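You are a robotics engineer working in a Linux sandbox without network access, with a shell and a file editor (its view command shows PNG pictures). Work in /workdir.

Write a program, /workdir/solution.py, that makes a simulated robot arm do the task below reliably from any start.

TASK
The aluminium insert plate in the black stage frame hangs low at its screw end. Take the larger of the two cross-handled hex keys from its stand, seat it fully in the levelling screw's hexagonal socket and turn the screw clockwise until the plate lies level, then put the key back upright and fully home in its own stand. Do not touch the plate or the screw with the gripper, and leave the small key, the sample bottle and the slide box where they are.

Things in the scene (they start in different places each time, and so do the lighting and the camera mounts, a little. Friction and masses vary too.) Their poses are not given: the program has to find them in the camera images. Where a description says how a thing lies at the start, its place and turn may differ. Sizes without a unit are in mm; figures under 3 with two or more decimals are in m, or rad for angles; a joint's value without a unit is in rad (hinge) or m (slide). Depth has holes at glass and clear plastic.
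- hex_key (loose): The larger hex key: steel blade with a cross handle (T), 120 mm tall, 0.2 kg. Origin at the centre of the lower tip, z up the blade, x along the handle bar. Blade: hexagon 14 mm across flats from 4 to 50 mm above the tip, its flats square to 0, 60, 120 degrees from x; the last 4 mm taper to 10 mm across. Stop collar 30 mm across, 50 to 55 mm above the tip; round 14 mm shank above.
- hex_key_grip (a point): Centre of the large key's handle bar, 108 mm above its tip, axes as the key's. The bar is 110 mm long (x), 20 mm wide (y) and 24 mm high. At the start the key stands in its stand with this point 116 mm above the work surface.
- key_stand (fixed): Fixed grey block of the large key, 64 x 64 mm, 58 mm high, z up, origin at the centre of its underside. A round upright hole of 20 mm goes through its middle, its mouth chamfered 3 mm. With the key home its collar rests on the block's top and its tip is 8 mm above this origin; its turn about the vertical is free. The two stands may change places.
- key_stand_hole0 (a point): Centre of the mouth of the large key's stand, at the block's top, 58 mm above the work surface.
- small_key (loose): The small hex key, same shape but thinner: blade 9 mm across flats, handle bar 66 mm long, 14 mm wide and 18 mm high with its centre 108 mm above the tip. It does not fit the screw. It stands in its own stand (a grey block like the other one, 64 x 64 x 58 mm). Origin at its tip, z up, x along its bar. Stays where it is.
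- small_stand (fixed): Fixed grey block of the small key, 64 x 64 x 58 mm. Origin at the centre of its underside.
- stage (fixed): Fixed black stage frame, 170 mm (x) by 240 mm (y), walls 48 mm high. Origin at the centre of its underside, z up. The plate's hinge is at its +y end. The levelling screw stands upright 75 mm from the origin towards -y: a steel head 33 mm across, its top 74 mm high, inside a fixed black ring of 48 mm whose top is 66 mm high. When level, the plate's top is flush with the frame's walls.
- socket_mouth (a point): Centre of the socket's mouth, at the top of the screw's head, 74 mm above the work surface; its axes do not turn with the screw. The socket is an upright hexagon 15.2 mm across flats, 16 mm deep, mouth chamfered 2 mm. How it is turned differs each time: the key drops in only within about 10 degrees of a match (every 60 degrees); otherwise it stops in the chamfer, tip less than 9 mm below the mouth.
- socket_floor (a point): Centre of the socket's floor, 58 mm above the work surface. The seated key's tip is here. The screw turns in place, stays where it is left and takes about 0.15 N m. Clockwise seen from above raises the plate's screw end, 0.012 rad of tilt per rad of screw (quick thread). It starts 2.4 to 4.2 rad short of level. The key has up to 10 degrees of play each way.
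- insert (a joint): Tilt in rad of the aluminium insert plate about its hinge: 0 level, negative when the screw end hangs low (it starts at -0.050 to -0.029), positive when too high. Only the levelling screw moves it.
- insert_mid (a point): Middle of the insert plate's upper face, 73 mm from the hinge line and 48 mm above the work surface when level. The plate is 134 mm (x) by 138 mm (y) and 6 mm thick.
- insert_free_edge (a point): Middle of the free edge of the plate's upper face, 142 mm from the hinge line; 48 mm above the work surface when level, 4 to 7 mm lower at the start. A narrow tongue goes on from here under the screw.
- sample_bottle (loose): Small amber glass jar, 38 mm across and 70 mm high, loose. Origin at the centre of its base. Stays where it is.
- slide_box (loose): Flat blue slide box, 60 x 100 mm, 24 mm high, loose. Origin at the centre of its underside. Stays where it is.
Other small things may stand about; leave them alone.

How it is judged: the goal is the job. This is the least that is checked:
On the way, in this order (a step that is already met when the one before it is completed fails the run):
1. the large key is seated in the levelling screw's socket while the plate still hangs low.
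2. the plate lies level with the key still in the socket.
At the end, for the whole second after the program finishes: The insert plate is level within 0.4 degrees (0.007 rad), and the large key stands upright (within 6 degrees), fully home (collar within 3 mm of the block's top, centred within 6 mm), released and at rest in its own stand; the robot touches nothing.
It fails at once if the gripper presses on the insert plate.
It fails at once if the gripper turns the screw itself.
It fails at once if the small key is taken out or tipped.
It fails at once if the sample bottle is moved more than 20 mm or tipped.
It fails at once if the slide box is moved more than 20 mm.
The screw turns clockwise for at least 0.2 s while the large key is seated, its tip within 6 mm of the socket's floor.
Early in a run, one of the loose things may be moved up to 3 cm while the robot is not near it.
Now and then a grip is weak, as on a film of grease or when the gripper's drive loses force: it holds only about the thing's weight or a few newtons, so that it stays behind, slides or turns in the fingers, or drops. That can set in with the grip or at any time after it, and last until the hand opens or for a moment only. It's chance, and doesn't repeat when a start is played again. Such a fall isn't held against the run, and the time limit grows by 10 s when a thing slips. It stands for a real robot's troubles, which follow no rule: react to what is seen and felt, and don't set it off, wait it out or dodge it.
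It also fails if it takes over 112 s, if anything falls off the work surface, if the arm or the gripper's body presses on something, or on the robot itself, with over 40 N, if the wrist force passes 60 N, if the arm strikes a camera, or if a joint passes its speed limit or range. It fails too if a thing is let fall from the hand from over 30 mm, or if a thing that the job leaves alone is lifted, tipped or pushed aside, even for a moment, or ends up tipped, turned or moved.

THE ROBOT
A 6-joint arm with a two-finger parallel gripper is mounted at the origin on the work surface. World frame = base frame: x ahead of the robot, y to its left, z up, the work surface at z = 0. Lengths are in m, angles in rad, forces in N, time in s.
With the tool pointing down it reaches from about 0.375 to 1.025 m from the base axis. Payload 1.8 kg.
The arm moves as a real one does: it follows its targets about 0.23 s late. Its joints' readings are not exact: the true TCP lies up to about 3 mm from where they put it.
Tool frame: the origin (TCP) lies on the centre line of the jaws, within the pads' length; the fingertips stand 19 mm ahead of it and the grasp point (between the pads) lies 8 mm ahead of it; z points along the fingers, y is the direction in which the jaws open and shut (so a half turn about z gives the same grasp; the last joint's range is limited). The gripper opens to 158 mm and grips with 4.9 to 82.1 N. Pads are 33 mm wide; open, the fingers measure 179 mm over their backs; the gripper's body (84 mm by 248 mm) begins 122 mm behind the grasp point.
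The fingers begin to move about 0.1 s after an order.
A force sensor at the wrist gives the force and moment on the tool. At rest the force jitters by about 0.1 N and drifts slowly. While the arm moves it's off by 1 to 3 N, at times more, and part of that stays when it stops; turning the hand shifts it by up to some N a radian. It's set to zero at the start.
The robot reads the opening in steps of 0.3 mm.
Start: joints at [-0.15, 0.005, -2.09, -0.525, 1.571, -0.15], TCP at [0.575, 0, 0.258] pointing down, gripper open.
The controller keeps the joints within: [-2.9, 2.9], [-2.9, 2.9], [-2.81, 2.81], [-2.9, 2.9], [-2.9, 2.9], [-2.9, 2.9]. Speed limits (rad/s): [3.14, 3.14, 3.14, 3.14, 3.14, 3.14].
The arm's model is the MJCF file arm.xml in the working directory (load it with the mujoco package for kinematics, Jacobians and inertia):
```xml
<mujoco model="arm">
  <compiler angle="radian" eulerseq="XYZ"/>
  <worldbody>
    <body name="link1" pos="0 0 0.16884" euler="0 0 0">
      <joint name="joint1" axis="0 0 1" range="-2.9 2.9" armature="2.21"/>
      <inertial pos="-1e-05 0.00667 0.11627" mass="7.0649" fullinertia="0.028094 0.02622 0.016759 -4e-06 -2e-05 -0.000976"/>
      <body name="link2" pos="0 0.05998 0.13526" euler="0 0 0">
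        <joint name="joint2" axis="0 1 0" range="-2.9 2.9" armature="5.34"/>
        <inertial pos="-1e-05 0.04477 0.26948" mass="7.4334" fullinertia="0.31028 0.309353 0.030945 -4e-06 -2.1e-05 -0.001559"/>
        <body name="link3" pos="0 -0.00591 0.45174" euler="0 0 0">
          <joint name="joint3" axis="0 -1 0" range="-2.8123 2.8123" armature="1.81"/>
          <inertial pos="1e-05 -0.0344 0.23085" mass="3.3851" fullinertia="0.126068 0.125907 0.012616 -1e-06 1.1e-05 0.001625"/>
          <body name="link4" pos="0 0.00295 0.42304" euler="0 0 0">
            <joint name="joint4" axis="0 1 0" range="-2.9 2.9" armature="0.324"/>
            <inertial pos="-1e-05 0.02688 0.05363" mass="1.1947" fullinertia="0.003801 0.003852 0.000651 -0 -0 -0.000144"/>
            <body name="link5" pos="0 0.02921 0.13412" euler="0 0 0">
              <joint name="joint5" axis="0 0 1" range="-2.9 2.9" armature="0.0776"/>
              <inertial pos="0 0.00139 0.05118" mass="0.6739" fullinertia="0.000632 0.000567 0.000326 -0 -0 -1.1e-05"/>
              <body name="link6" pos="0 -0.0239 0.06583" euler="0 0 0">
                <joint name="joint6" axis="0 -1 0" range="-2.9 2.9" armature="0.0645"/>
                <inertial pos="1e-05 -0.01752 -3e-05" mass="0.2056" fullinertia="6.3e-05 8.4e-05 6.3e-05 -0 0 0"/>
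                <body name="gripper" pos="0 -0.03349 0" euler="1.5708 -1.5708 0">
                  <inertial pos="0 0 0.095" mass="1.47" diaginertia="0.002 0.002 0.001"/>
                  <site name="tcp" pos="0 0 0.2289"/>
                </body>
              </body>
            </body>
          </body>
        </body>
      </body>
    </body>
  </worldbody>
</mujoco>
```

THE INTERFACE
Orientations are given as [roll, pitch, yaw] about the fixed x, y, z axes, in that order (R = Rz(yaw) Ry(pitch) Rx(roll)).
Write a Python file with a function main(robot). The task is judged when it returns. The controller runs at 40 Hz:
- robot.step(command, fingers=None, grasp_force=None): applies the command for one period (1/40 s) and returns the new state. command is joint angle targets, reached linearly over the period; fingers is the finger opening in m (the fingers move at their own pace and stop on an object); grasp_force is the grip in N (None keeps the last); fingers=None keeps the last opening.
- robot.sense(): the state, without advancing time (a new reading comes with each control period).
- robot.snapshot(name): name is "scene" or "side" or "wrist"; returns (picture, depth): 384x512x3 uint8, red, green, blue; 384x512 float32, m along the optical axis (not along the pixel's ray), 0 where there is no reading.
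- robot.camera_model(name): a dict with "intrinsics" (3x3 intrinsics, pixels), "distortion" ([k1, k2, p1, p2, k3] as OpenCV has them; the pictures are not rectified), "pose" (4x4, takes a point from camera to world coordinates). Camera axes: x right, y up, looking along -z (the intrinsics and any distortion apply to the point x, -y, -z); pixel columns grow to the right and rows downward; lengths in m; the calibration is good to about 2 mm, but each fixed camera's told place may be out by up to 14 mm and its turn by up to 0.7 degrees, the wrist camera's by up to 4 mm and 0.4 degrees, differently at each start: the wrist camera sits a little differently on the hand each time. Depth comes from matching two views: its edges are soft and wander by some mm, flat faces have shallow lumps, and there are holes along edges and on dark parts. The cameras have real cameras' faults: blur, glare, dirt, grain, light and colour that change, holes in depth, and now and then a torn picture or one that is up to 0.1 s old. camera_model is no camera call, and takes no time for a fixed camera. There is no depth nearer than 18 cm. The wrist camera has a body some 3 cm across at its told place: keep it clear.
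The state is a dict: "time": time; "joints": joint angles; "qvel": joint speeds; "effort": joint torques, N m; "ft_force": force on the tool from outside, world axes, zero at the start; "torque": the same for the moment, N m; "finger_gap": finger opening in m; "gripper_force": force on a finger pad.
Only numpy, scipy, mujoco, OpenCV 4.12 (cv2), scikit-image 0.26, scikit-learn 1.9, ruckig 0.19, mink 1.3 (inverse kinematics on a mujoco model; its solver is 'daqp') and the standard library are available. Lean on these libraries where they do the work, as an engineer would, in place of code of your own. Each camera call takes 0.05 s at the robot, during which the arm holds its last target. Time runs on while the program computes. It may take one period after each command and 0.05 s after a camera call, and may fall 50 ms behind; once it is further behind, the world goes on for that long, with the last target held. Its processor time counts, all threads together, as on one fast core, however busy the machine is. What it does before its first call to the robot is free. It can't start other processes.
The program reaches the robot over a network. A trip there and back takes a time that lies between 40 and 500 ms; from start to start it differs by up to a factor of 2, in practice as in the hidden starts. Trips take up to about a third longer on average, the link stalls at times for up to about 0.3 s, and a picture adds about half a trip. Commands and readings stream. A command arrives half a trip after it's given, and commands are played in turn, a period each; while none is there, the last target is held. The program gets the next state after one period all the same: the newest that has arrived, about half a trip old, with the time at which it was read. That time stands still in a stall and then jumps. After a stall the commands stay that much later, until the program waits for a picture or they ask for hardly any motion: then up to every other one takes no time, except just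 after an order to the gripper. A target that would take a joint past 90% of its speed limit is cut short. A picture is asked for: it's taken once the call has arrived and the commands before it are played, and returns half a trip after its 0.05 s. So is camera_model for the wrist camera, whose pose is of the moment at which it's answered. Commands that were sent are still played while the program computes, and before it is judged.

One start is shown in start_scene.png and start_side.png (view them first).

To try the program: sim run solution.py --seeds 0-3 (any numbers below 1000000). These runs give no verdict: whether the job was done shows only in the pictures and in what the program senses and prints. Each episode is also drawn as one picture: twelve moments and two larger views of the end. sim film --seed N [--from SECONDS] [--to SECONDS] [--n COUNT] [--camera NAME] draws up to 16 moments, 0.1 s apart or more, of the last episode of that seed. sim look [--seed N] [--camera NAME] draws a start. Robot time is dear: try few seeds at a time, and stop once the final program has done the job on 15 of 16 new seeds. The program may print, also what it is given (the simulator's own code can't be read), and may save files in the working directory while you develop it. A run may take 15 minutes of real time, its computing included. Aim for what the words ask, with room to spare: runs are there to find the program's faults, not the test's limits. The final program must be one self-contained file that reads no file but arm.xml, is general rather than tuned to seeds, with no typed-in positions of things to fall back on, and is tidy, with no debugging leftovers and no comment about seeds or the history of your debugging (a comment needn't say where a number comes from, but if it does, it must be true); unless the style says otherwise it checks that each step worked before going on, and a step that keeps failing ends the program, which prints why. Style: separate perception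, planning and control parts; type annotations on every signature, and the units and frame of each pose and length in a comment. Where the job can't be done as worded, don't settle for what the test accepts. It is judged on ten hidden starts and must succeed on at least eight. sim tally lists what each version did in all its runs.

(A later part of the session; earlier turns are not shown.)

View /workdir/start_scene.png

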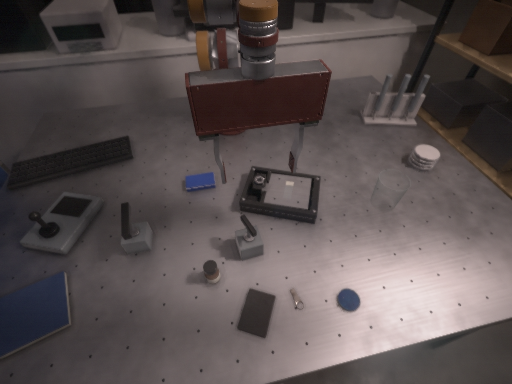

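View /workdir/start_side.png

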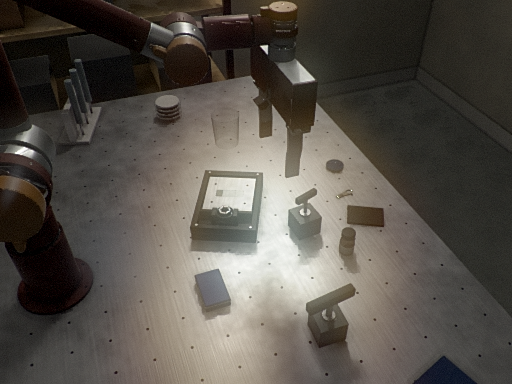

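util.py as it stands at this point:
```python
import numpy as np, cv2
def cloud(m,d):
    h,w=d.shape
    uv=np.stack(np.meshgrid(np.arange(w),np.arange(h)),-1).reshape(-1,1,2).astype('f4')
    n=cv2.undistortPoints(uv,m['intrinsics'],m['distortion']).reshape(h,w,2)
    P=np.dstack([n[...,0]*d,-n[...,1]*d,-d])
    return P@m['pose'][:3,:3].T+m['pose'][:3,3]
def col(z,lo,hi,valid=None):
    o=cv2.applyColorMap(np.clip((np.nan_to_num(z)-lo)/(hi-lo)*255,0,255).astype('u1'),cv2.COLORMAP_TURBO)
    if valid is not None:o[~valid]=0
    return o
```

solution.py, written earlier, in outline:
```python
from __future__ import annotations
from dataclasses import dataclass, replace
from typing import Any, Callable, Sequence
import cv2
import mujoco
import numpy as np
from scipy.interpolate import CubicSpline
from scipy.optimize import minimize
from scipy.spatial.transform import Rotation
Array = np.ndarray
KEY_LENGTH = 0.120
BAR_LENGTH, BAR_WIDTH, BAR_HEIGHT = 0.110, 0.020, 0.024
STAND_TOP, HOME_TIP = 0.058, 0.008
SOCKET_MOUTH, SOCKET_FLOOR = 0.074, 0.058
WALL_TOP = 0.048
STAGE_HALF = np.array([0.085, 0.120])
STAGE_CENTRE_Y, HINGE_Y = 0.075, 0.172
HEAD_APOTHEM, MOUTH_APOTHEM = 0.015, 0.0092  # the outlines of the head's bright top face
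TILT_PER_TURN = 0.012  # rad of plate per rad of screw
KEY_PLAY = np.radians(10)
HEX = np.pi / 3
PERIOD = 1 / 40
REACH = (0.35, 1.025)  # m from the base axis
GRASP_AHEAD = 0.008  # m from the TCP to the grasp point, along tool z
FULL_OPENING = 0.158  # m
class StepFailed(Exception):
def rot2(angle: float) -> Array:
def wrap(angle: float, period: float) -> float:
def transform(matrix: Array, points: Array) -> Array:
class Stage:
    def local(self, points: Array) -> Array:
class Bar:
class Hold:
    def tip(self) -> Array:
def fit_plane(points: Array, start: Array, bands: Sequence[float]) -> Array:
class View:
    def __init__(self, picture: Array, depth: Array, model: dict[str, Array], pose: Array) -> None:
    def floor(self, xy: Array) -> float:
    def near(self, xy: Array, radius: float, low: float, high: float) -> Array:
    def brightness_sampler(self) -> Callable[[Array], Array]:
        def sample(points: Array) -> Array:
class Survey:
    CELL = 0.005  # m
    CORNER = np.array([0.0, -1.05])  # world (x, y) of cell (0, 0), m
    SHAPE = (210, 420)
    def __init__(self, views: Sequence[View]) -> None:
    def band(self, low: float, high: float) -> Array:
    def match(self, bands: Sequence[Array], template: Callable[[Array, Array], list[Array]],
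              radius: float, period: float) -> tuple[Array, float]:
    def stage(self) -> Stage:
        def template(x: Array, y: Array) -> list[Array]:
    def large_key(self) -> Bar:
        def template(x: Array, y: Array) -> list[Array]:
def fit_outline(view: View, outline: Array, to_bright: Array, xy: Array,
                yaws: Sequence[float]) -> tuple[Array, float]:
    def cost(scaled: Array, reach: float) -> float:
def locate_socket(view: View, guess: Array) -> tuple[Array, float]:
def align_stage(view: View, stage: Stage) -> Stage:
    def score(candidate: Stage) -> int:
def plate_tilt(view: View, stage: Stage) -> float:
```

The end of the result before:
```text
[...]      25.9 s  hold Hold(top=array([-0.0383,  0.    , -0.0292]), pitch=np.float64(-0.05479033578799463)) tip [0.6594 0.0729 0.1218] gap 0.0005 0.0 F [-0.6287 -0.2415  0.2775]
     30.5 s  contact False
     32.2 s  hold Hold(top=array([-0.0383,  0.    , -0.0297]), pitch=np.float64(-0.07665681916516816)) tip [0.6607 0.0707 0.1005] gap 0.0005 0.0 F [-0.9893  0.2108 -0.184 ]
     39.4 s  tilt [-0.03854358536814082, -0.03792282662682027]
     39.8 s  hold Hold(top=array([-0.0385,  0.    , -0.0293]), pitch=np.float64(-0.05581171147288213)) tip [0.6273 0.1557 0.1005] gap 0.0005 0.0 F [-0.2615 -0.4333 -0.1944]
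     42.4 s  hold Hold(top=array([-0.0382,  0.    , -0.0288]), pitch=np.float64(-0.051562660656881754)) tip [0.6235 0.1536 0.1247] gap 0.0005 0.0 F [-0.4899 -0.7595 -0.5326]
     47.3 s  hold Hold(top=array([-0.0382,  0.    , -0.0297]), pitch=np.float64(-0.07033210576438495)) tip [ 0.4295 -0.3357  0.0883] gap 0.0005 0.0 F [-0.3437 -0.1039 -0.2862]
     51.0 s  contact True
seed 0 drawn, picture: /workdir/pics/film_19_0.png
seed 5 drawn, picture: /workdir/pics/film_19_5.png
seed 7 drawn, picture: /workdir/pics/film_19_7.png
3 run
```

```bash
cd /workdir; python -c "import matplotlib; print(matplotlib.__version__)"; cat > lg.py <<'E'
import sys,pickle
from solution import *
np.set_printoptions(precision=2,suppress=True,linewidth=200)
o=pickle.load(open(sys.argv[1],'rb'));P=Planner();a,b,n=float(sys.argv[2]),float(sys.argv[3]),int(sys.argv[4])
for s in [s for s in o['log'] if a<s['time']<b][::n]:
    print('%.2f'%s['time'],P.tool(s['cmd'])[:3,3]*1000,(P.tool(s['joints'])[:3,3]-P.tool(s['cmd'])[:3,3])*1000,'q6 %.2f'%s['joints'][5],s['ft_force'],s['torque'],'%.1f %.1f'%(s['finger_gap']*1000,s['gripper_force']))
E
python lg.py data/r_7370.pkl 26 47 8;  python lg.py data/r_7370.pkl 52 60 8; python lg.py data/r_7370.pkl 16 21 4
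```

View /workdir/pics/film_19_0.png

```text
26.24 [554.91 175.38 189.96] [-0.    0.06  0.02] q6 -1.82 [-0.17 -0.7  -2.51] [-0.04  0.05  0.01] 19.8 45.0
26.45 [554.91 175.38 187.46] [-0.01  0.04  2.51] q6 -1.82 [-0.16 -0.9  -2.43] [-0.04  0.06  0.02] 19.8 45.0
26.64 [554.91 175.38 186.95] [-0.02  0.05  3.  ] q6 -1.82 [-0.16 -0.71 -2.51] [-0.05  0.07  0.01] 19.8 45.0
26.82 [554.91 175.38 186.95] [-0.02  0.05  3.01] q6 -1.82 [-0.13 -0.85 -2.26] [-0.04  0.07  0.01] 19.8 45.0
27.02 [554.91 175.38 185.19] [-0.05  0.02  2.9 ] q6 -1.82 [ 0.17 -0.74 -2.68] [-0.04  0.04  0.03] 19.8 45.0
27.24 [554.91 175.38 184.12] [0.03 0.08 3.04] q6 -1.82 [ 0.13 -0.8  -2.41] [-0.04  0.05  0.02] 19.8 45.0
27.45 [554.91 175.38 183.86] [0.15 0.09 2.86] q6 -1.82 [ 0.03 -0.69 -2.28] [-0.04  0.05  0.02] 19.8 45.0
27.62 [554.91 175.38 182.25] [-0.12  0.03  2.74] q6 -1.82 [-0.22 -1.06 -2.54] [-0.05  0.07  0.02] 19.8 45.0
27.85 [554.91 175.38 181.29] [0.04 0.05 2.97] q6 -1.82 [-0.13 -0.88 -2.46] [-0.04  0.05  0.02] 19.8 45.0
28.02 [554.91 175.38 180.86] [0.05 0.06 2.91] q6 -1.82 [-0.12 -0.88 -2.33] [-0.04  0.05  0.02] 19.8 45.0
28.24 [554.91 175.38 179.29] [-0.07  0.04  2.86] q6 -1.82 [-0.22 -0.72 -2.57] [-0.05  0.05  0.02] 19.8 45.0
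28.44 [554.91 175.38 178.41] [0.   0.05 2.97] q6 -1.82 [-0.08 -0.83 -2.47] [-0.02  0.06  0.01] 19.8 45.0
28.63 [554.91 175.38 177.86] [0.13 0.   2.88] q6 -1.82 [-0.24 -0.59 -2.28] [-0.08  0.06  0.02] 19.8 45.0
28.84 [554.91 175.38 176.42] [ 0.07 -0.37  2.78] q6 -1.82 [ 0.11 -1.57 -2.36] [-0.28 -0.03  0.02] 19.8 45.0
29.05 [554.91 175.38 175.54] [ 0.09 -0.36  2.94] q6 -1.82 [-0.16 -1.37 -2.38] [-0.28 -0.01  0.01] 19.8 45.0
29.20 [554.91 175.38 174.88] [ 0.14 -0.35  3.  ] q6 -1.82 [ 0.13 -1.61 -2.3 ] [-0.27 -0.04  0.  ] 19.8 45.0
29.44 [554.91 175.38 173.46] [ 0.05 -0.41  2.77] q6 -1.82 [-0.14 -1.34 -2.42] [-0.27 -0.01  0.  ] 19.8 45.0
29.63 [554.91 175.38 172.62] [ 0.11 -0.37  2.94] q6 -1.82 [-0.04 -1.74 -2.27] [-0.35 -0.03  0.01] 19.8 45.0
29.81 [554.91 175.38 172.11] [ 0.17 -0.34  2.91] q6 -1.82 [-0.38 -1.81 -2.12] [-0.43 -0.05 -0.  ] 19.8 45.0
30.04 [554.91 175.38 170.5 ] [ 0.09 -0.37  2.84] q6 -1.82 [ 0.4  -2.19 -2.15] [-0.52 -0.13  0.03] 19.8 45.0
30.24 [554.91 175.38 169.78] [ 0.14 -0.35  2.95] q6 -1.82 [ 0.44 -2.38 -2.03] [-0.57 -0.14  0.01] 19.8 45.0
30.39 [554.91 175.38 169.25] [ 0.18 -0.32  3.  ] q6 -1.82 [ 0.45 -2.04 -1.93] [-0.61 -0.15  0.01] 19.8 45.0
30.62 [554.91 175.38 167.96] [ 0.12 -0.37  2.69] q6 -1.82 [ 0.63 -2.28 -1.98] [-0.67 -0.2   0.01] 19.8 45.0
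30.79 [554.91 175.38 167.96] [ 0.13 -0.36  2.04] q6 -1.82 [ 0.69 -2.48 -2.16] [-0.71 -0.21  0.01] 19.8 45.0
31.04 [554.91 175.38 167.96] [ 0.53 -0.22  1.82] q6 -1.82 [-0.91 -2.76  1.58] [-0.83  0.41  0.  ] 19.8 45.0
31.22 [554.9  175.38 169.77] [ 0.77 -0.17 -0.09] q6 -1.82 [-5.18 -3.74  9.05] [-1.13  1.94  0.01] 19.8 45.1
31.45 [554.9  175.38 170.15] [ 0.78 -0.03 -0.48] q6 -1.82 [-6.13 -4.4  10.81] [-1.37  2.28  0.  ] 19.8 45.1
31.61 [554.9  175.38 170.23] [ 0.79 -0.02 -0.57] q6 -1.82 [-6.12 -4.27 10.82] [-1.39  2.31  0.  ] 19.8 45.1
31.83 [554.9  175.38 170.23] [ 0.8  -0.02 -0.55] q6 -1.82 [-6.31 -4.41 10.85] [-1.37  2.31  0.  ] 19.8 45.1
32.05 [554.9  175.38 170.23] [ 0.78 -0.01 -0.56] q6 -1.82 [-6.15 -4.43 10.87] [-1.37  2.31  0.01] 19.8 45.1
32.24 [554.9  175.38 170.23] [ 0.78 -0.02 -0.57] q6 -1.82 [-6.19 -4.39 10.96] [-1.38  2.31  0.  ] 19.8 45.1
32.98 [554.85 175.35 170.23] [ 0.83  0.01 -0.57] q6 -1.82 [-6.21 -4.52 10.99] [-1.39  2.31 -0.01] 19.8 45.1
33.19 [554.71 175.26 170.23] [ 0.98  0.11 -0.56] q6 -1.82 [-6.28 -4.45 10.73] [-1.39  2.3  -0.  ] 19.8 45.1
33.39 [554.57 175.17 170.23] [ 1.11  0.18 -0.57] q6 -1.82 [-6.19 -4.45 10.79] [-1.39  2.31  0.  ] 19.8 45.1
33.55 [554.44 175.09 170.23] [ 1.27  0.26 -0.55] q6 -1.82 [-6.28 -4.57 10.78] [-1.39  2.3   0.01] 19.8 45.1
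33.76 [554.3  175.   170.23] [ 1.43  0.32 -0.55] q6 -1.81 [-5.64 -4.59 10.32] [-1.4   2.14  0.05] 19.8 45.1
33.94 [554.19 174.91 170.23] [ 1.6   0.27 -0.55] q6 -1.78 [-5.27 -4.7  10.19] [-1.44  1.98  0.05] 19.8 45.1
34.17 [554.08 174.83 170.23] [ 1.7   0.23 -0.57] q6 -1.73 [-5.64 -4.59 10.42] [-1.53  2.08  0.06] 19.8 45.1
34.39 [553.94 174.73 170.23] [ 1.74  0.29 -0.59] q6 -1.66 [-7.29 -5.14 11.79] [-1.63  2.59  0.05] 19.8 45.1
34.58 [553.74 174.62 170.23] [ 1.87  0.34 -0.6 ] q6 -1.59 [-7.97 -5.18 12.71] [-1.73  2.96  0.06] 19.8 45.1
34.77 [553.51 174.49 170.23] [ 2.05  0.47 -0.6 ] q6 -1.50 [-8.94 -5.76 13.91] [-1.79  3.23  0.13] 19.8 45.2
34.98 [553.27 174.36 170.23] [ 2.25  0.6  -0.61] q6 -1.38 [-9.41 -5.14 14.76] [-1.8   3.41  0.12] 19.8 45.2
35.17 [553.01 174.23 170.23] [ 2.42  0.72 -0.62] q6 -1.27 [-9.06 -5.32 15.92] [-1.82  3.44  0.16] 19.8 45.1
35.38 [552.76 174.1  170.23] [ 2.41  0.8  -0.61] q6 -1.11 [-8.64 -4.8  14.71] [-1.73  3.02  0.16] 19.8 45.1
35.59 [552.56 173.99 170.23] [ 2.4   0.91 -0.6 ] q6 -0.95 [-7.65 -5.17 13.35] [-1.65  2.67  0.15] 19.8 45.0
35.77 [552.38 173.89 170.23] [ 2.41  1.03 -0.6 ] q6 -0.81 [-7.   -4.45 12.3 ] [-1.56  2.4   0.15] 19.8 45.0
35.98 [552.25 173.8  170.23] [ 2.35  1.16 -0.57] q6 -0.62 [-5.7  -4.47 11.41] [-1.43  2.01  0.14] 19.8 45.0
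36.19 [552.17 173.74 170.23] [ 2.24  1.28 -0.58] q6 -0.43 [-4.35 -4.04 10.33] [-1.34  1.66  0.14] 19.8 45.0
36.33 [552.1  173.7  170.23] [ 2.22  1.39 -0.56] q6 -0.29 [-3.57 -3.62 10.14] [-1.25  1.43  0.13] 19.8 45.0
36.58 [552.06 173.66 170.23] [ 2.12  1.53 -0.54] q6 -0.06 [-3.36 -3.42  9.08] [-1.16  1.12  0.14] 19.8 45.0
36.78 [552.04 173.64 170.23] [ 2.06  1.64 -0.55] q6 0.15 [-2.53 -3.36  8.21] [-1.03  0.89  0.14] 19.8 45.0
36.91 [552.04 173.63 170.23] [ 2.04  1.7  -0.54] q6 0.27 [-1.99 -2.97  7.71] [-0.97  0.78  0.14] 19.8 45.0
37.18 [552.04 173.63 170.23] [ 2.02  1.86 -0.54] q6 0.55 [-1.27 -2.7   6.93] [-0.83  0.47  0.12] 19.8 45.0
37.19 [552.04 173.63 170.23] [ 2.03  1.87 -0.52] q6 0.56 [-1.24 -2.57  7.34] [-0.83  0.48  0.13] 19.8 45.0
37.59 [552.04 173.63 170.23] [ 2.08  2.03 -0.52] q6 0.94 [ 0.17 -2.07  5.24] [-0.69 -0.04  0.1 ] 19.8 45.0
37.76 [552.04 173.63 170.23] [ 2.11  2.08 -0.51] q6 1.05 [ 0.65 -1.81  5.31] [-0.64 -0.18  0.11] 19.8 45.0
37.92 [552.04 173.63 170.23] [ 2.15  2.11 -0.5 ] q6 1.17 [ 1.69 -1.29  4.28] [-0.6  -0.39  0.1 ] 19.8 45.0
38.17 [552.04 173.63 170.23] [ 2.2   2.17 -0.5 ] q6 1.38 [ 2.14 -1.48  3.06] [-0.5  -0.74  0.13] 19.8 45.0
38.39 [552.05 173.63 170.23] [ 2.25  2.17 -0.48] q6 1.57 [ 3.59 -1.7   1.64] [-0.46 -1.06  0.11] 19.8 45.0
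38.57 [552.1  173.62 170.23] [ 2.26  2.19 -0.48] q6 1.71 [ 3.67 -2.19  1.34] [-0.42 -1.29  0.12] 19.8 45.0
38.78 [552.16 173.61 170.23] [ 2.25  2.18 -0.46] q6 1.87 [ 4.64 -1.29  0.32] [-0.38 -1.61  0.1 ] 19.8 45.0
38.97 [552.25 173.6  170.23] [ 2.22  2.17 -0.45] q6 1.99 [ 5.49 -0.89 -0.32] [-0.33 -1.78  0.11] 19.8 45.0
39.16 [552.37 173.58 170.23] [ 2.15  2.16 -0.45] q6 2.11 [ 5.9  -1.7  -0.35] [-0.34 -2.    0.11] 19.8 45.0
39.38 [552.5  173.57 170.23] [ 2.05  2.13 -0.44] q6 2.23 [ 6.4  -1.19 -1.3 ] [-0.31 -2.16  0.12] 19.8 45.1
39.51 [552.65 173.56 170.23] [ 1.92  2.14 -0.43] q6 2.28 [ 6.81 -1.35 -1.53] [-0.32 -2.23  0.12] 19.8 45.1
39.79 [552.73 173.55 170.23] [ 1.88  2.1  -0.42] q6 2.39 [ 6.71 -1.14 -1.59] [-0.32 -2.36  0.11] 19.8 45.1
39.98 [552.73 173.55 170.23] [ 1.88  2.07 -0.42] q6 2.44 [ 6.98 -1.43 -1.63] [-0.34 -2.41  0.11] 19.8 45.1
40.17 [552.73 173.55 170.23] [ 1.89  2.07 -0.42] q6 2.47 [ 7.4  -1.27 -1.99] [-0.33 -2.46  0.11] 19.8 45.1
40.38 [552.73 173.55 170.23] [ 1.9   2.05 -0.43] q6 2.49 [ 7.14 -1.57 -1.83] [-0.35 -2.47  0.09] 19.8 45.1
40.56 [552.73 173.55 170.23] [ 1.9   2.05 -0.43] q6 2.50 [ 7.24 -1.37 -1.95] [-0.35 -2.48  0.1 ] 19.8 45.1
40.71 [552.73 173.55 170.23] [ 1.91  2.05 -0.42] q6 2.50 [ 7.42 -1.44 -2.01] [-0.34 -2.47  0.08] 19.8 45.1
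40.98 [552.73 173.55 170.23] [ 1.9   2.05 -0.42] q6 2.50 [ 7.37 -1.28 -1.99] [-0.35 -2.48  0.09] 19.8 45.1
41.16 [552.73 173.55 170.23] [ 1.9   2.06 -0.42] q6 2.50 [ 7.37 -1.46 -1.74] [-0.35 -2.49  0.1 ] 19.8 45.1
41.38 [552.73 173.55 170.23] [ 1.91  2.05 -0.41] q6 2.50 [ 7.17 -1.56 -1.8 ] [-0.33 -2.49  0.09] 19.8 45.1
41.59 [552.73 173.55 170.23] [ 1.92  2.04 -0.41] q6 2.50 [ 7.34 -1.59 -1.88] [-0.34 -2.49  0.09] 19.8 45.1
41.76 [552.73 173.55 170.23] [ 1.91  2.05 -0.42] q6 2.50 [ 7.41 -1.33 -1.76] [-0.34 -2.49  0.1 ] 19.8 45.1
41.99 [552.73 173.55 170.23] [ 1.9   2.04 -0.43] q6 2.50 [ 7.18 -1.48 -1.97] [-0.33 -2.49  0.1 ] 19.8 45.1
42.19 [552.73 173.55 170.23] [ 1.91  2.05 -0.41] q6 2.50 [ 7.25 -1.42 -1.91] [-0.34 -2.48  0.1 ] 19.8 45.1
44.16 [552.91 173.54 170.23] [ 1.73  2.07 -0.41] q6 2.50 [ 7.33 -1.35 -2.04] [-0.35 -2.48  0.1 ] 19.8 45.1
44.33 [553.09 173.52 170.23] [ 1.55  2.09 -0.42] q6 2.50 [ 7.18 -1.4  -1.97] [-0.35 -2.48  0.1 ] 19.8 45.1
44.56 [553.18 173.51 170.47] [ 1.48  2.08 -0.65] q6 2.49 [ 7.38 -1.41 -1.88] [-0.33 -2.48  0.04] 19.8 45.1
44.77 [553.18 173.51 174.84] [ 1.46  2.11 -5.01] q6 2.46 [ 7.07 -1.89 -1.66] [-0.34 -2.35 -0.02] 19.8 45.0
44.93 [553.18 173.51 183.96] [  1.45   2.13 -14.13] q6 2.43 [ 6.61 -1.14 -1.6 ] [-0.33 -2.28 -0.  ] 19.8 45.0
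45.14 [553.18 173.51 192.28] [  1.44   2.14 -22.45] q6 2.42 [ 6.64 -1.24 -1.39] [-0.32 -2.3   0.  ] 19.8 45.1
45.36 [553.18 173.51 195.19] [  1.03   2.05 -22.06] q6 2.41 [ 9.64 -0.77 -5.88] [-0.12 -3.35  0.02] 19.8 45.1
45.54 [553.18 173.51 195.23] [  0.77   2.11 -14.78] q6 2.41 [ 5.13 -1.85  1.08] [-0.4  -1.44 -0.03] 19.8 45.0
45.73 [553.18 173.51 195.23] [-2.78  3.12 -8.85] q6 2.41 [ 0.53 -0.77 -1.97] [-0.03  0.05 -0.02] 19.8 45.0
45.92 [553.18 173.51 195.23] [-2.08  3.27 -3.25] q6 2.41 [ 0.37 -0.15 -1.65] [ 0.04  0.02 -0.03] 19.8 45.0
46.17 [553.18 173.51 195.23] [-1.07  1.93 -0.82] q6 2.41 [ 0.24 -0.4  -2.39] [-0.05  0.05 -0.01] 19.8 45.0
46.98 [553.18 173.51 196.11] [ 0.02 -0.12 -0.88] q6 2.41 [ 0.33 -0.7  -2.33] [-0.04  0.04 -0.02] 19.8 45.0
52.18 [ 401.8  -176.87  176.68] [-0.01 -0.02  0.  ] q6 -0.36 [ 0.02 -0.19 -2.52] [-0.01  0.04 -0.  ] 19.8 45.0
52.42 [ 401.8  -176.87  174.18] [-0.   -0.03  2.52] q6 -0.36 [ 0.12 -0.24 -2.33] [-0.    0.04 -0.  ] 19.8 45.0
52.59 [ 401.8  -176.87  171.68] [-0.01 -0.01  5.  ] q6 -0.36 [-0.09 -0.18 -2.38] [-0.02  0.02  0.  ] 19.8 45.0
52.80 [ 401.8  -176.87  171.65] [ 0.2  -0.11  4.88] q6 -0.36 [ 0.09 -0.08 -2.07] [-0.02  0.03  0.  ] 19.8 45.0
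52.99 [ 401.8  -176.87  168.87] [-0.1   0.01  4.72] q6 -0.36 [-0.22 -0.35 -2.88] [-0.04  0.04  0.  ] 19.8 45.0
53.17 [ 401.8  -176.87  167.08] [-0.11  0.03  4.95] q6 -0.36 [-0.12 -0.18 -2.65] [-0.02  0.04 -0.01] 19.8 45.0
53.42 [ 401.8  -176.87  166.59] [ 0.17 -0.14  4.81] q6 -0.36 [-0.   -0.24 -2.28] [-0.01  0.03 -0.02] 19.8 45.0
53.58 [ 401.8  -176.87  164.61] [-0.05  0.02  4.69] q6 -0.36 [-0.18 -0.12 -2.17] [ 0.02  0.05 -0.01] 19.8 45.0
53.77 [ 401.8  -176.87  162.73] [-0.05  0.01  4.86] q6 -0.36 [-0.01 -0.27 -1.94] [-0.    0.04 -0.01] 19.8 45.0
53.99 [ 401.8  -176.87  161.62] [ 0.11 -0.11  4.8 ] q6 -0.36 [-0.01 -0.4  -1.97] [-0.01  0.05  0.  ] 19.8 45.0
54.00 [ 401.8  -176.87  161.34] [ 0.1 -0.1  5. ] q6 -0.36 [-0.07 -0.46 -1.97] [ 0.    0.06 -0.  ] 19.8 45.0
54.41 [ 401.8  -176.87  160.68] [-0.04 -0.    2.15] q6 -0.36 [-0.15 -0.21 -1.82] [0.02 0.07 0.01] 19.8 45.0
54.61 [ 401.8  -176.87  160.68] [ 0.08 -0.08  1.82] q6 -0.36 [-0.05 -0.29 -1.84] [0.01 0.06 0.  ] 19.8 45.0
54.82 [ 401.8  -176.87  160.68] [-0.04 -0.    0.92] q6 -0.36 [-0.19 -0.13 -2.09] [ 0.01  0.05 -0.  ] 19.8 45.0
55.01 [ 401.8  -176.87  160.68] [-0.04  0.03  0.22] q6 -0.36 [-0.05  0.12 -2.19] [0.01 0.06 0.  ] 19.8 45.0
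55.20 [ 401.79 -176.86  159.4 ] [ 0.01 -0.05  1.34] q6 -0.36 [-0.02 -0.14 -2.23] [0.   0.05 0.01] 19.8 45.0
55.36 [ 401.78 -176.86  154.09] [ 0.01 -0.05  6.63] q6 -0.36 [-0.22 -0.13 -2.36] [-0.    0.05  0.01] 19.8 45.0
55.61 [ 401.8  -176.87  145.17] [ 0.05 -0.06 15.39] q6 -0.36 [ 0.04 -0.24 -2.19] [0.   0.06 0.01] 19.8 45.0
55.77 [ 401.8  -176.87  135.42] [ 0.11 -0.08 23.97] q6 -0.36 [-0.1  -0.18 -2.48] [-0.    0.05  0.  ] 19.8 45.0
56.01 [ 401.8  -176.87  128.06] [ 0.14 -0.11 25.49] q6 -0.36 [ 0.03 -0.14 -2.17] [-0.01  0.03 -0.01] 19.8 45.0
56.22 [ 401.8  -176.87  124.93] [ 0.01  0.04 20.36] q6 -0.36 [-0.4  -0.03 -2.1 ] [0.   0.05 0.02] 19.8 45.0
56.39 [ 401.8  -176.87  124.68] [ 0.08 -0.1  13.18] q6 -0.36 [-0.29 -0.06 -2.25] [ 0.01  0.04 -0.01] 19.8 45.0
56.56 [ 401.8  -176.87  124.68] [-0.02 -0.04  6.57] q6 -0.36 [-0.14 -0.29 -2.45] [-0.03  0.03  0.  ] 19.8 45.0
56.77 [ 401.8  -176.87  123.68] [ 0.01 -0.03  2.64] q6 -0.36 [ 0.08 -0.48 -2.38] [-0.02  0.03 -0.  ] 19.8 45.0
56.96 [ 401.8  -176.87  122.26] [ 0.11 -0.11  2.93] q6 -0.36 [ 0.06 -0.34 -2.61] [-0.03  0.04 -0.01] 19.8 45.0
57.21 [ 401.8  -176.87  121.87] [ 0.12 -0.11  2.98] q6 -0.36 [ 0.09 -0.1  -2.31] [-0.    0.03 -0.01] 19.8 45.0
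57.42 [ 401.8  -176.87  120.46] [-0.05 -0.01  2.78] q6 -0.36 [-0.02 -0.18 -2.56] [-0.02  0.05 -0.01] 19.8 45.0
57.58 [ 401.8  -176.87  119.5 ] [-0.03 -0.03  2.92] q6 -0.36 [-0.1  -0.38 -2.41] [0.   0.04 0.01] 19.8 45.0
57.82 [ 401.8  -176.87  118.9 ] [ 0.1  -0.08  2.89] q6 -0.36 [ 0.15 -0.16 -2.17] [-0.02  0.02  0.  ] 19.8 45.0
58.02 [ 401.8  -176.87  118.68] [ 0.24 -0.21  2.03] q6 -0.36 [-0.57  0.04 -0.36] [0.08 0.21 0.  ] 19.8 45.0
58.22 [ 401.8  -176.87  118.68] [ 1.16 -0.82  2.02] q6 -0.36 [-1.14  0.39  4.33] [0.25 0.4  0.01] 19.8 45.0
59.02 [ 401.79 -176.86  120.69] [ 1.83 -1.26 -0.02] q6 -0.36 [-2.59  1.48 10.1 ] [ 0.64  0.99 -0.01] 19.8 45.0
59.23 [ 401.79 -176.86  120.69] [ 1.83 -1.26 -0.03] q6 -0.36 [-2.62  1.64 10.11] [ 0.65  0.99 -0.  ] 19.8 45.0
59.42 [ 401.79 -176.86  120.69] [-0.01 -0.22 -1.82] q6 -0.36 [-0.78 -0.21 -1.57] [-0.01  0.17 -0.  ] 33.9 0.0
59.56 [ 401.79 -176.86  120.69] [ 0.08 -0.24 -1.16] q6 -0.36 [-0.26 -0.62  0.14] [-0.05  0.06 -0.01] 57.8 0.0
59.84 [ 401.79 -176.86  120.69] [-0.28  0.23 -0.45] q6 -0.36 [-0.29  0.23 -0.2 ] [0.01 0.05 0.01] 59.9 0.0
16.02 [ 401.19 -176.23  156.53] [-1.2   1.24 11.46] q6 -0.44 [-0.16 -0.37 -0.29] [-0.01  0.04  0.01] 157.8 0.0
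16.17 [ 401.72 -176.79  151.4 ] [-1.72  1.79 16.61] q6 -0.44 [-0.16 -0.26 -0.18] [-0.01  0.04  0.01] 157.8 0.0
16.31 [ 401.79 -176.87  150.67] [-1.79  1.86 17.34] q6 -0.44 [-0.09 -0.27 -0.3 ] [-0.01  0.05  0.  ] 157.5 0.0
16.41 [ 401.79 -176.86  149.51] [-1.34  1.63 18.32] q6 -0.44 [-0.13 -0.27  0.3 ] [-0.    0.01  0.01] 137.0 0.0
16.50 [ 401.79 -176.86  145.37] [-0.87  1.31 20.17] q6 -0.43 [ 0.34 -0.22  0.45] [-0.01  0.02 -0.01] 110.8 0.0
16.57 [ 401.79 -176.86  138.57] [-0.77  1.13 23.08] q6 -0.41 [ 0.48  0.1  -0.81] [-0.    0.02 -0.01] 88.4 0.0
16.67 [ 401.79 -176.86  130.93] [-0.95  0.85 25.42] q6 -0.39 [-0.25 -0.22 -0.64] [-0.01  0.05 -0.01] 65.5 0.0
16.80 [ 401.79 -176.86  124.66] [-0.58  0.38 27.54] q6 -0.38 [-0.47 -0.5  -0.05] [-0.02  0.04  0.  ] 60.4 0.0
16.91 [ 401.79 -176.86  121.31] [ 0.19 -0.14 29.43] q6 -0.37 [-0.11 -0.27  0.26] [-0.03  0.06  0.  ] 60.1 0.0
17.00 [ 401.79 -176.86  120.68] [ 0.48 -0.32 27.4 ] q6 -0.37 [ 0.26 -0.06  0.62] [-0.02  0.04  0.  ] 59.9 0.0
17.11 [ 401.79 -176.86  120.68] [ 0.42 -0.3  21.73] q6 -0.37 [ 0.15 -0.26  0.15] [-0.01  0.03  0.01] 59.9 0.0
17.21 [ 401.79 -176.86  120.68] [ 0.12 -0.12 14.92] q6 -0.36 [ 0.42 -0.12 -0.77] [-0.01  0.01 -0.01] 59.9 0.0
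17.31 [ 401.79 -176.86  120.68] [-0.16  0.11  8.7 ] q6 -0.36 [ 0.04 -0.4  -0.06] [0.01 0.04 0.  ] 59.9 0.0
17.40 [ 401.79 -176.86  120.68] [-0.18  0.06  4.56] q6 -0.36 [-0.28 -0.17 -0.36] [-0.03  0.03 -0.01] 59.9 0.0
17.48 [ 401.79 -176.86  120.68] [-0.17  0.07  2.42] q6 -0.36 [-0.01 -0.21 -0.86] [-0.03  0.03  0.01] 59.9 0.0
17.57 [ 401.79 -176.86  120.68] [ 0.02 -0.05  1.23] q6 -0.36 [-0.06 -0.32 -0.7 ] [-0.03  0.02 -0.  ] 59.9 0.0
17.69 [ 401.79 -176.86  120.68] [ 0.2  -0.15  0.67] q6 -0.36 [-0.22 -0.19 -0.52] [-0.02  0.04  0.  ] 59.9 0.0
17.79 [ 401.79 -176.86  120.68] [ 0.2  -0.16  0.46] q6 -0.36 [-0.11 -0.08 -0.51] [-0.02  0.04  0.01] 59.9 0.0
17.91 [ 401.79 -176.86  120.68] [ 0.14 -0.13  0.28] q6 -0.36 [ 0.08 -0.37 -0.51] [-0.03  0.03 -0.02] 59.9 0.0
17.99 [ 401.79 -176.86  120.68] [ 0.1  -0.09  0.2 ] q6 -0.36 [ 0.2  -0.16 -0.68] [-0.03  0.02 -0.02] 59.9 0.0
18.08 [ 401.79 -176.86  120.68] [ 0.06 -0.06  0.12] q6 -0.36 [ 0.23 -0.22 -0.53] [-0.04  0.03 -0.02] 59.9 0.0
18.21 [ 401.79 -176.86  120.68] [ 0.05 -0.05  0.07] q6 -0.36 [ 0.03 -0.32 -0.66] [-0.02  0.03 -0.01] 59.9 0.0
18.27 [ 401.79 -176.86  120.68] [ 0.02 -0.04  0.04] q6 -0.36 [-0.1  -0.15 -0.5 ] [-0.02  0.04 -0.02] 59.9 0.0
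18.38 [ 401.79 -176.86  120.68] [ 0.01 -0.03  0.02] q6 -0.36 [ 0.04 -0.13 -0.58] [-0.02  0.02  0.01] 59.9 0.0
18.51 [ 401.79 -176.86  120.68] [ 0.   -0.02  0.01] q6 -0.36 [-0.07 -0.44 -0.54] [-0.03  0.03  0.  ] 55.0 0.0
18.57 [ 401.79 -176.86  120.68] [ 0.   -0.02  0.01] q6 -0.36 [-0.03 -0.33 -0.4 ] [-0.03  0.02  0.  ] 39.3 0.0
18.68 [ 401.79 -176.86  120.68] [-0.03 -0.08  0.01] q6 -0.36 [-0.11 -0.33 -0.54] [-0.05  0.04 -0.  ] 19.8 45.0
18.81 [ 401.79 -176.86  120.68] [-0.03 -0.07  0.01] q6 -0.36 [ 0.04 -0.4  -0.42] [-0.06  0.05  0.  ] 19.8 45.0
19.50 [ 401.79 -176.86  120.88] [-0.02 -0.08 -0.17] q6 -0.36 [-0.08 -0.5  -0.53] [-0.06  0.05 -0.01] 19.8 45.0
19.60 [ 401.79 -176.87  124.37] [-0.03 -0.07 -3.68] q6 -0.36 [-0.05 -0.47 -0.48] [-0.05  0.05 -0.01] 19.8 45.0
19.70 [ 401.79 -176.87  131.66] [ -0.02  -0.08 -10.97] q6 -0.36 [-0.05 -0.48 -0.47] [-0.04  0.05 -0.01] 19.8 45.0
19.81 [ 401.79 -176.87  138.32] [ -0.02  -0.08 -17.62] q6 -0.36 [-0.07 -0.44 -0.34] [-0.05  0.04  0.  ] 19.8 45.0
19.88 [ 401.79 -176.87  140.65] [ -0.03  -0.08 -19.96] q6 -0.36 [-0.18 -0.3  -0.54] [-0.05  0.05  0.01] 19.8 45.0
20.01 [ 401.79 -176.87  140.68] [ -0.03  -0.07 -19.99] q6 -0.36 [-0.32 -0.65 -0.49] [-0.04  0.05 -0.01] 19.8 45.0
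20.11 [ 401.79 -176.87  140.68] [ -1.67   0.95 -19.81] q6 -0.36 [-0.24 -0.95 -2.76] [-0.09  0.04 -0.02] 19.8 45.0
20.21 [ 401.79 -176.87  140.68] [ -1.93   1.23 -15.73] q6 -0.36 [ 1.89 -1.51 -3.43] [-0.58 -0.67  0.  ] 19.8 45.0
20.31 [ 401.79 -176.87  140.68] [ -1.79   1.14 -10.51] q6 -0.36 [ 0.14 -0.44 -2.75] [-0.19 -0.13  0.01] 19.8 45.0
20.41 [ 401.79 -176.87  140.68] [-1.24  0.76 -5.52] q6 -0.36 [-0.08 -0.41 -2.5 ] [-0.06  0.08 -0.01] 19.8 45.0
20.49 [ 401.79 -176.87  140.68] [-0.51  0.42 -2.7 ] q6 -0.36 [ 0.61 -0.14 -1.95] [-0.02 -0.01 -0.03] 19.8 45.0
20.58 [ 401.79 -176.87  140.68] [-0.46  0.3  -1.45] q6 -0.36 [ 0.4  -0.19 -2.38] [-0.03  0.   -0.01] 19.8 45.0
20.62 [ 401.79 -176.87  140.68] [-0.48  0.37 -1.21] q6 -0.36 [ 0.19 -0.28 -2.58] [ 0.    0.01 -0.03] 19.8 45.0
20.73 [ 401.79 -176.87  140.68] [-0.4   0.27 -0.74] q6 -0.36 [ 0.12 -0.66 -2.37] [-0.02  0.02 -0.02] 19.8 45.0
Traceback (most recent call last):
  File "<string>", line 1, in <module>
    import matplotlib; print(matplotlib.__version__)
    ^^^^^^^^^^^^^^^^^
ModuleNotFoundError: No module named 'matplotlib'
```

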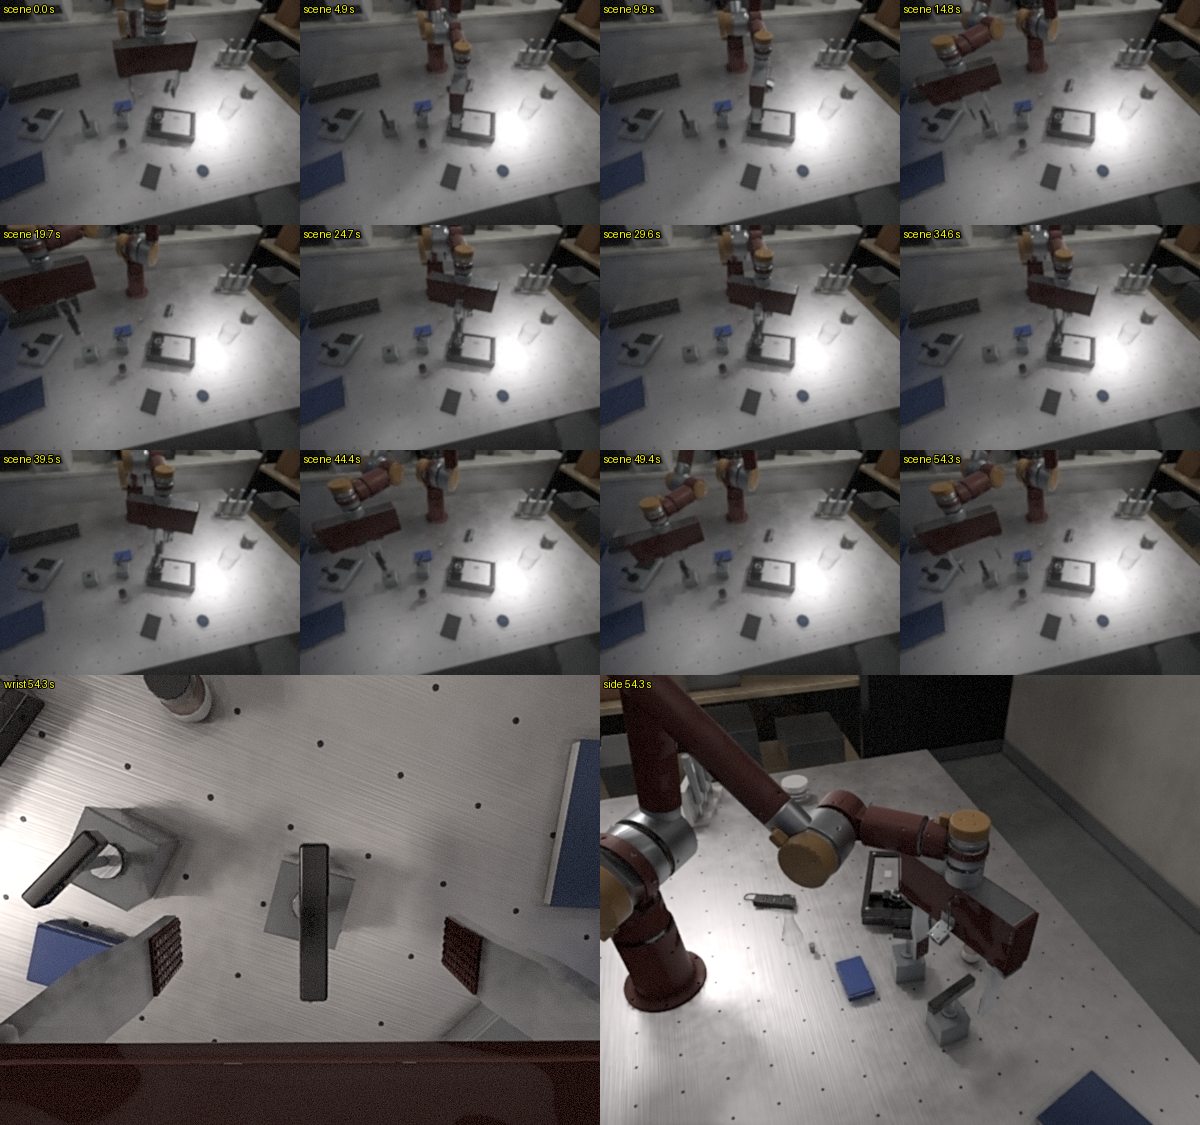

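```bash
cd /workdir; cat > t6.py <<'E'
from solution import *
from util import col,cloud
import pickle
P=Planner();rows=[]
for f,ts in (('7367',(28.9,37.1,22.9)),('7370',(32.9,43.3,21.4))):
    o=pickle.load(open(f'data/r_{f}.pkl','rb'));a=[];b=[]
    for t in ts:
        s=min(o['shots'],key=lambda s:abs(s['s']['time']-t));m=dict(o['model']);m['pose']=P.tool(s['s']['joints'])@o['mount'];print(s['s']['joints'])
        a.append(s['im'][...,::-1]);b.append(col(cloud(m,s['d'])[...,2],.035,.055,s['d']>0))
    rows+=[np.hstack(a),np.hstack(b)]
cv2.imwrite('m.png',np.vstack(rows))
E
python t6.py
```

View /workdir/m.png

```text
[-0.09663513  0.08310467 -2.2671243  -0.78233476  1.57068804 -2.75696071]
[-0.0966165   0.08020164 -2.27060978 -0.78322345  1.57142806  0.45279237]
[-0.09666     0.0416599  -2.24406229 -0.71499435  1.57081651 -2.7569399 ]
[ 0.15789317  0.16022231 -2.18108029 -0.77321562  1.56929005 -1.82094863]
[ 0.15771246  0.15767427 -2.18491194 -0.77624775  1.57106502  2.49694796]
[-0.61244348 -0.08312207 -2.53864383 -0.8846725   1.57081435 -0.36454728]
```

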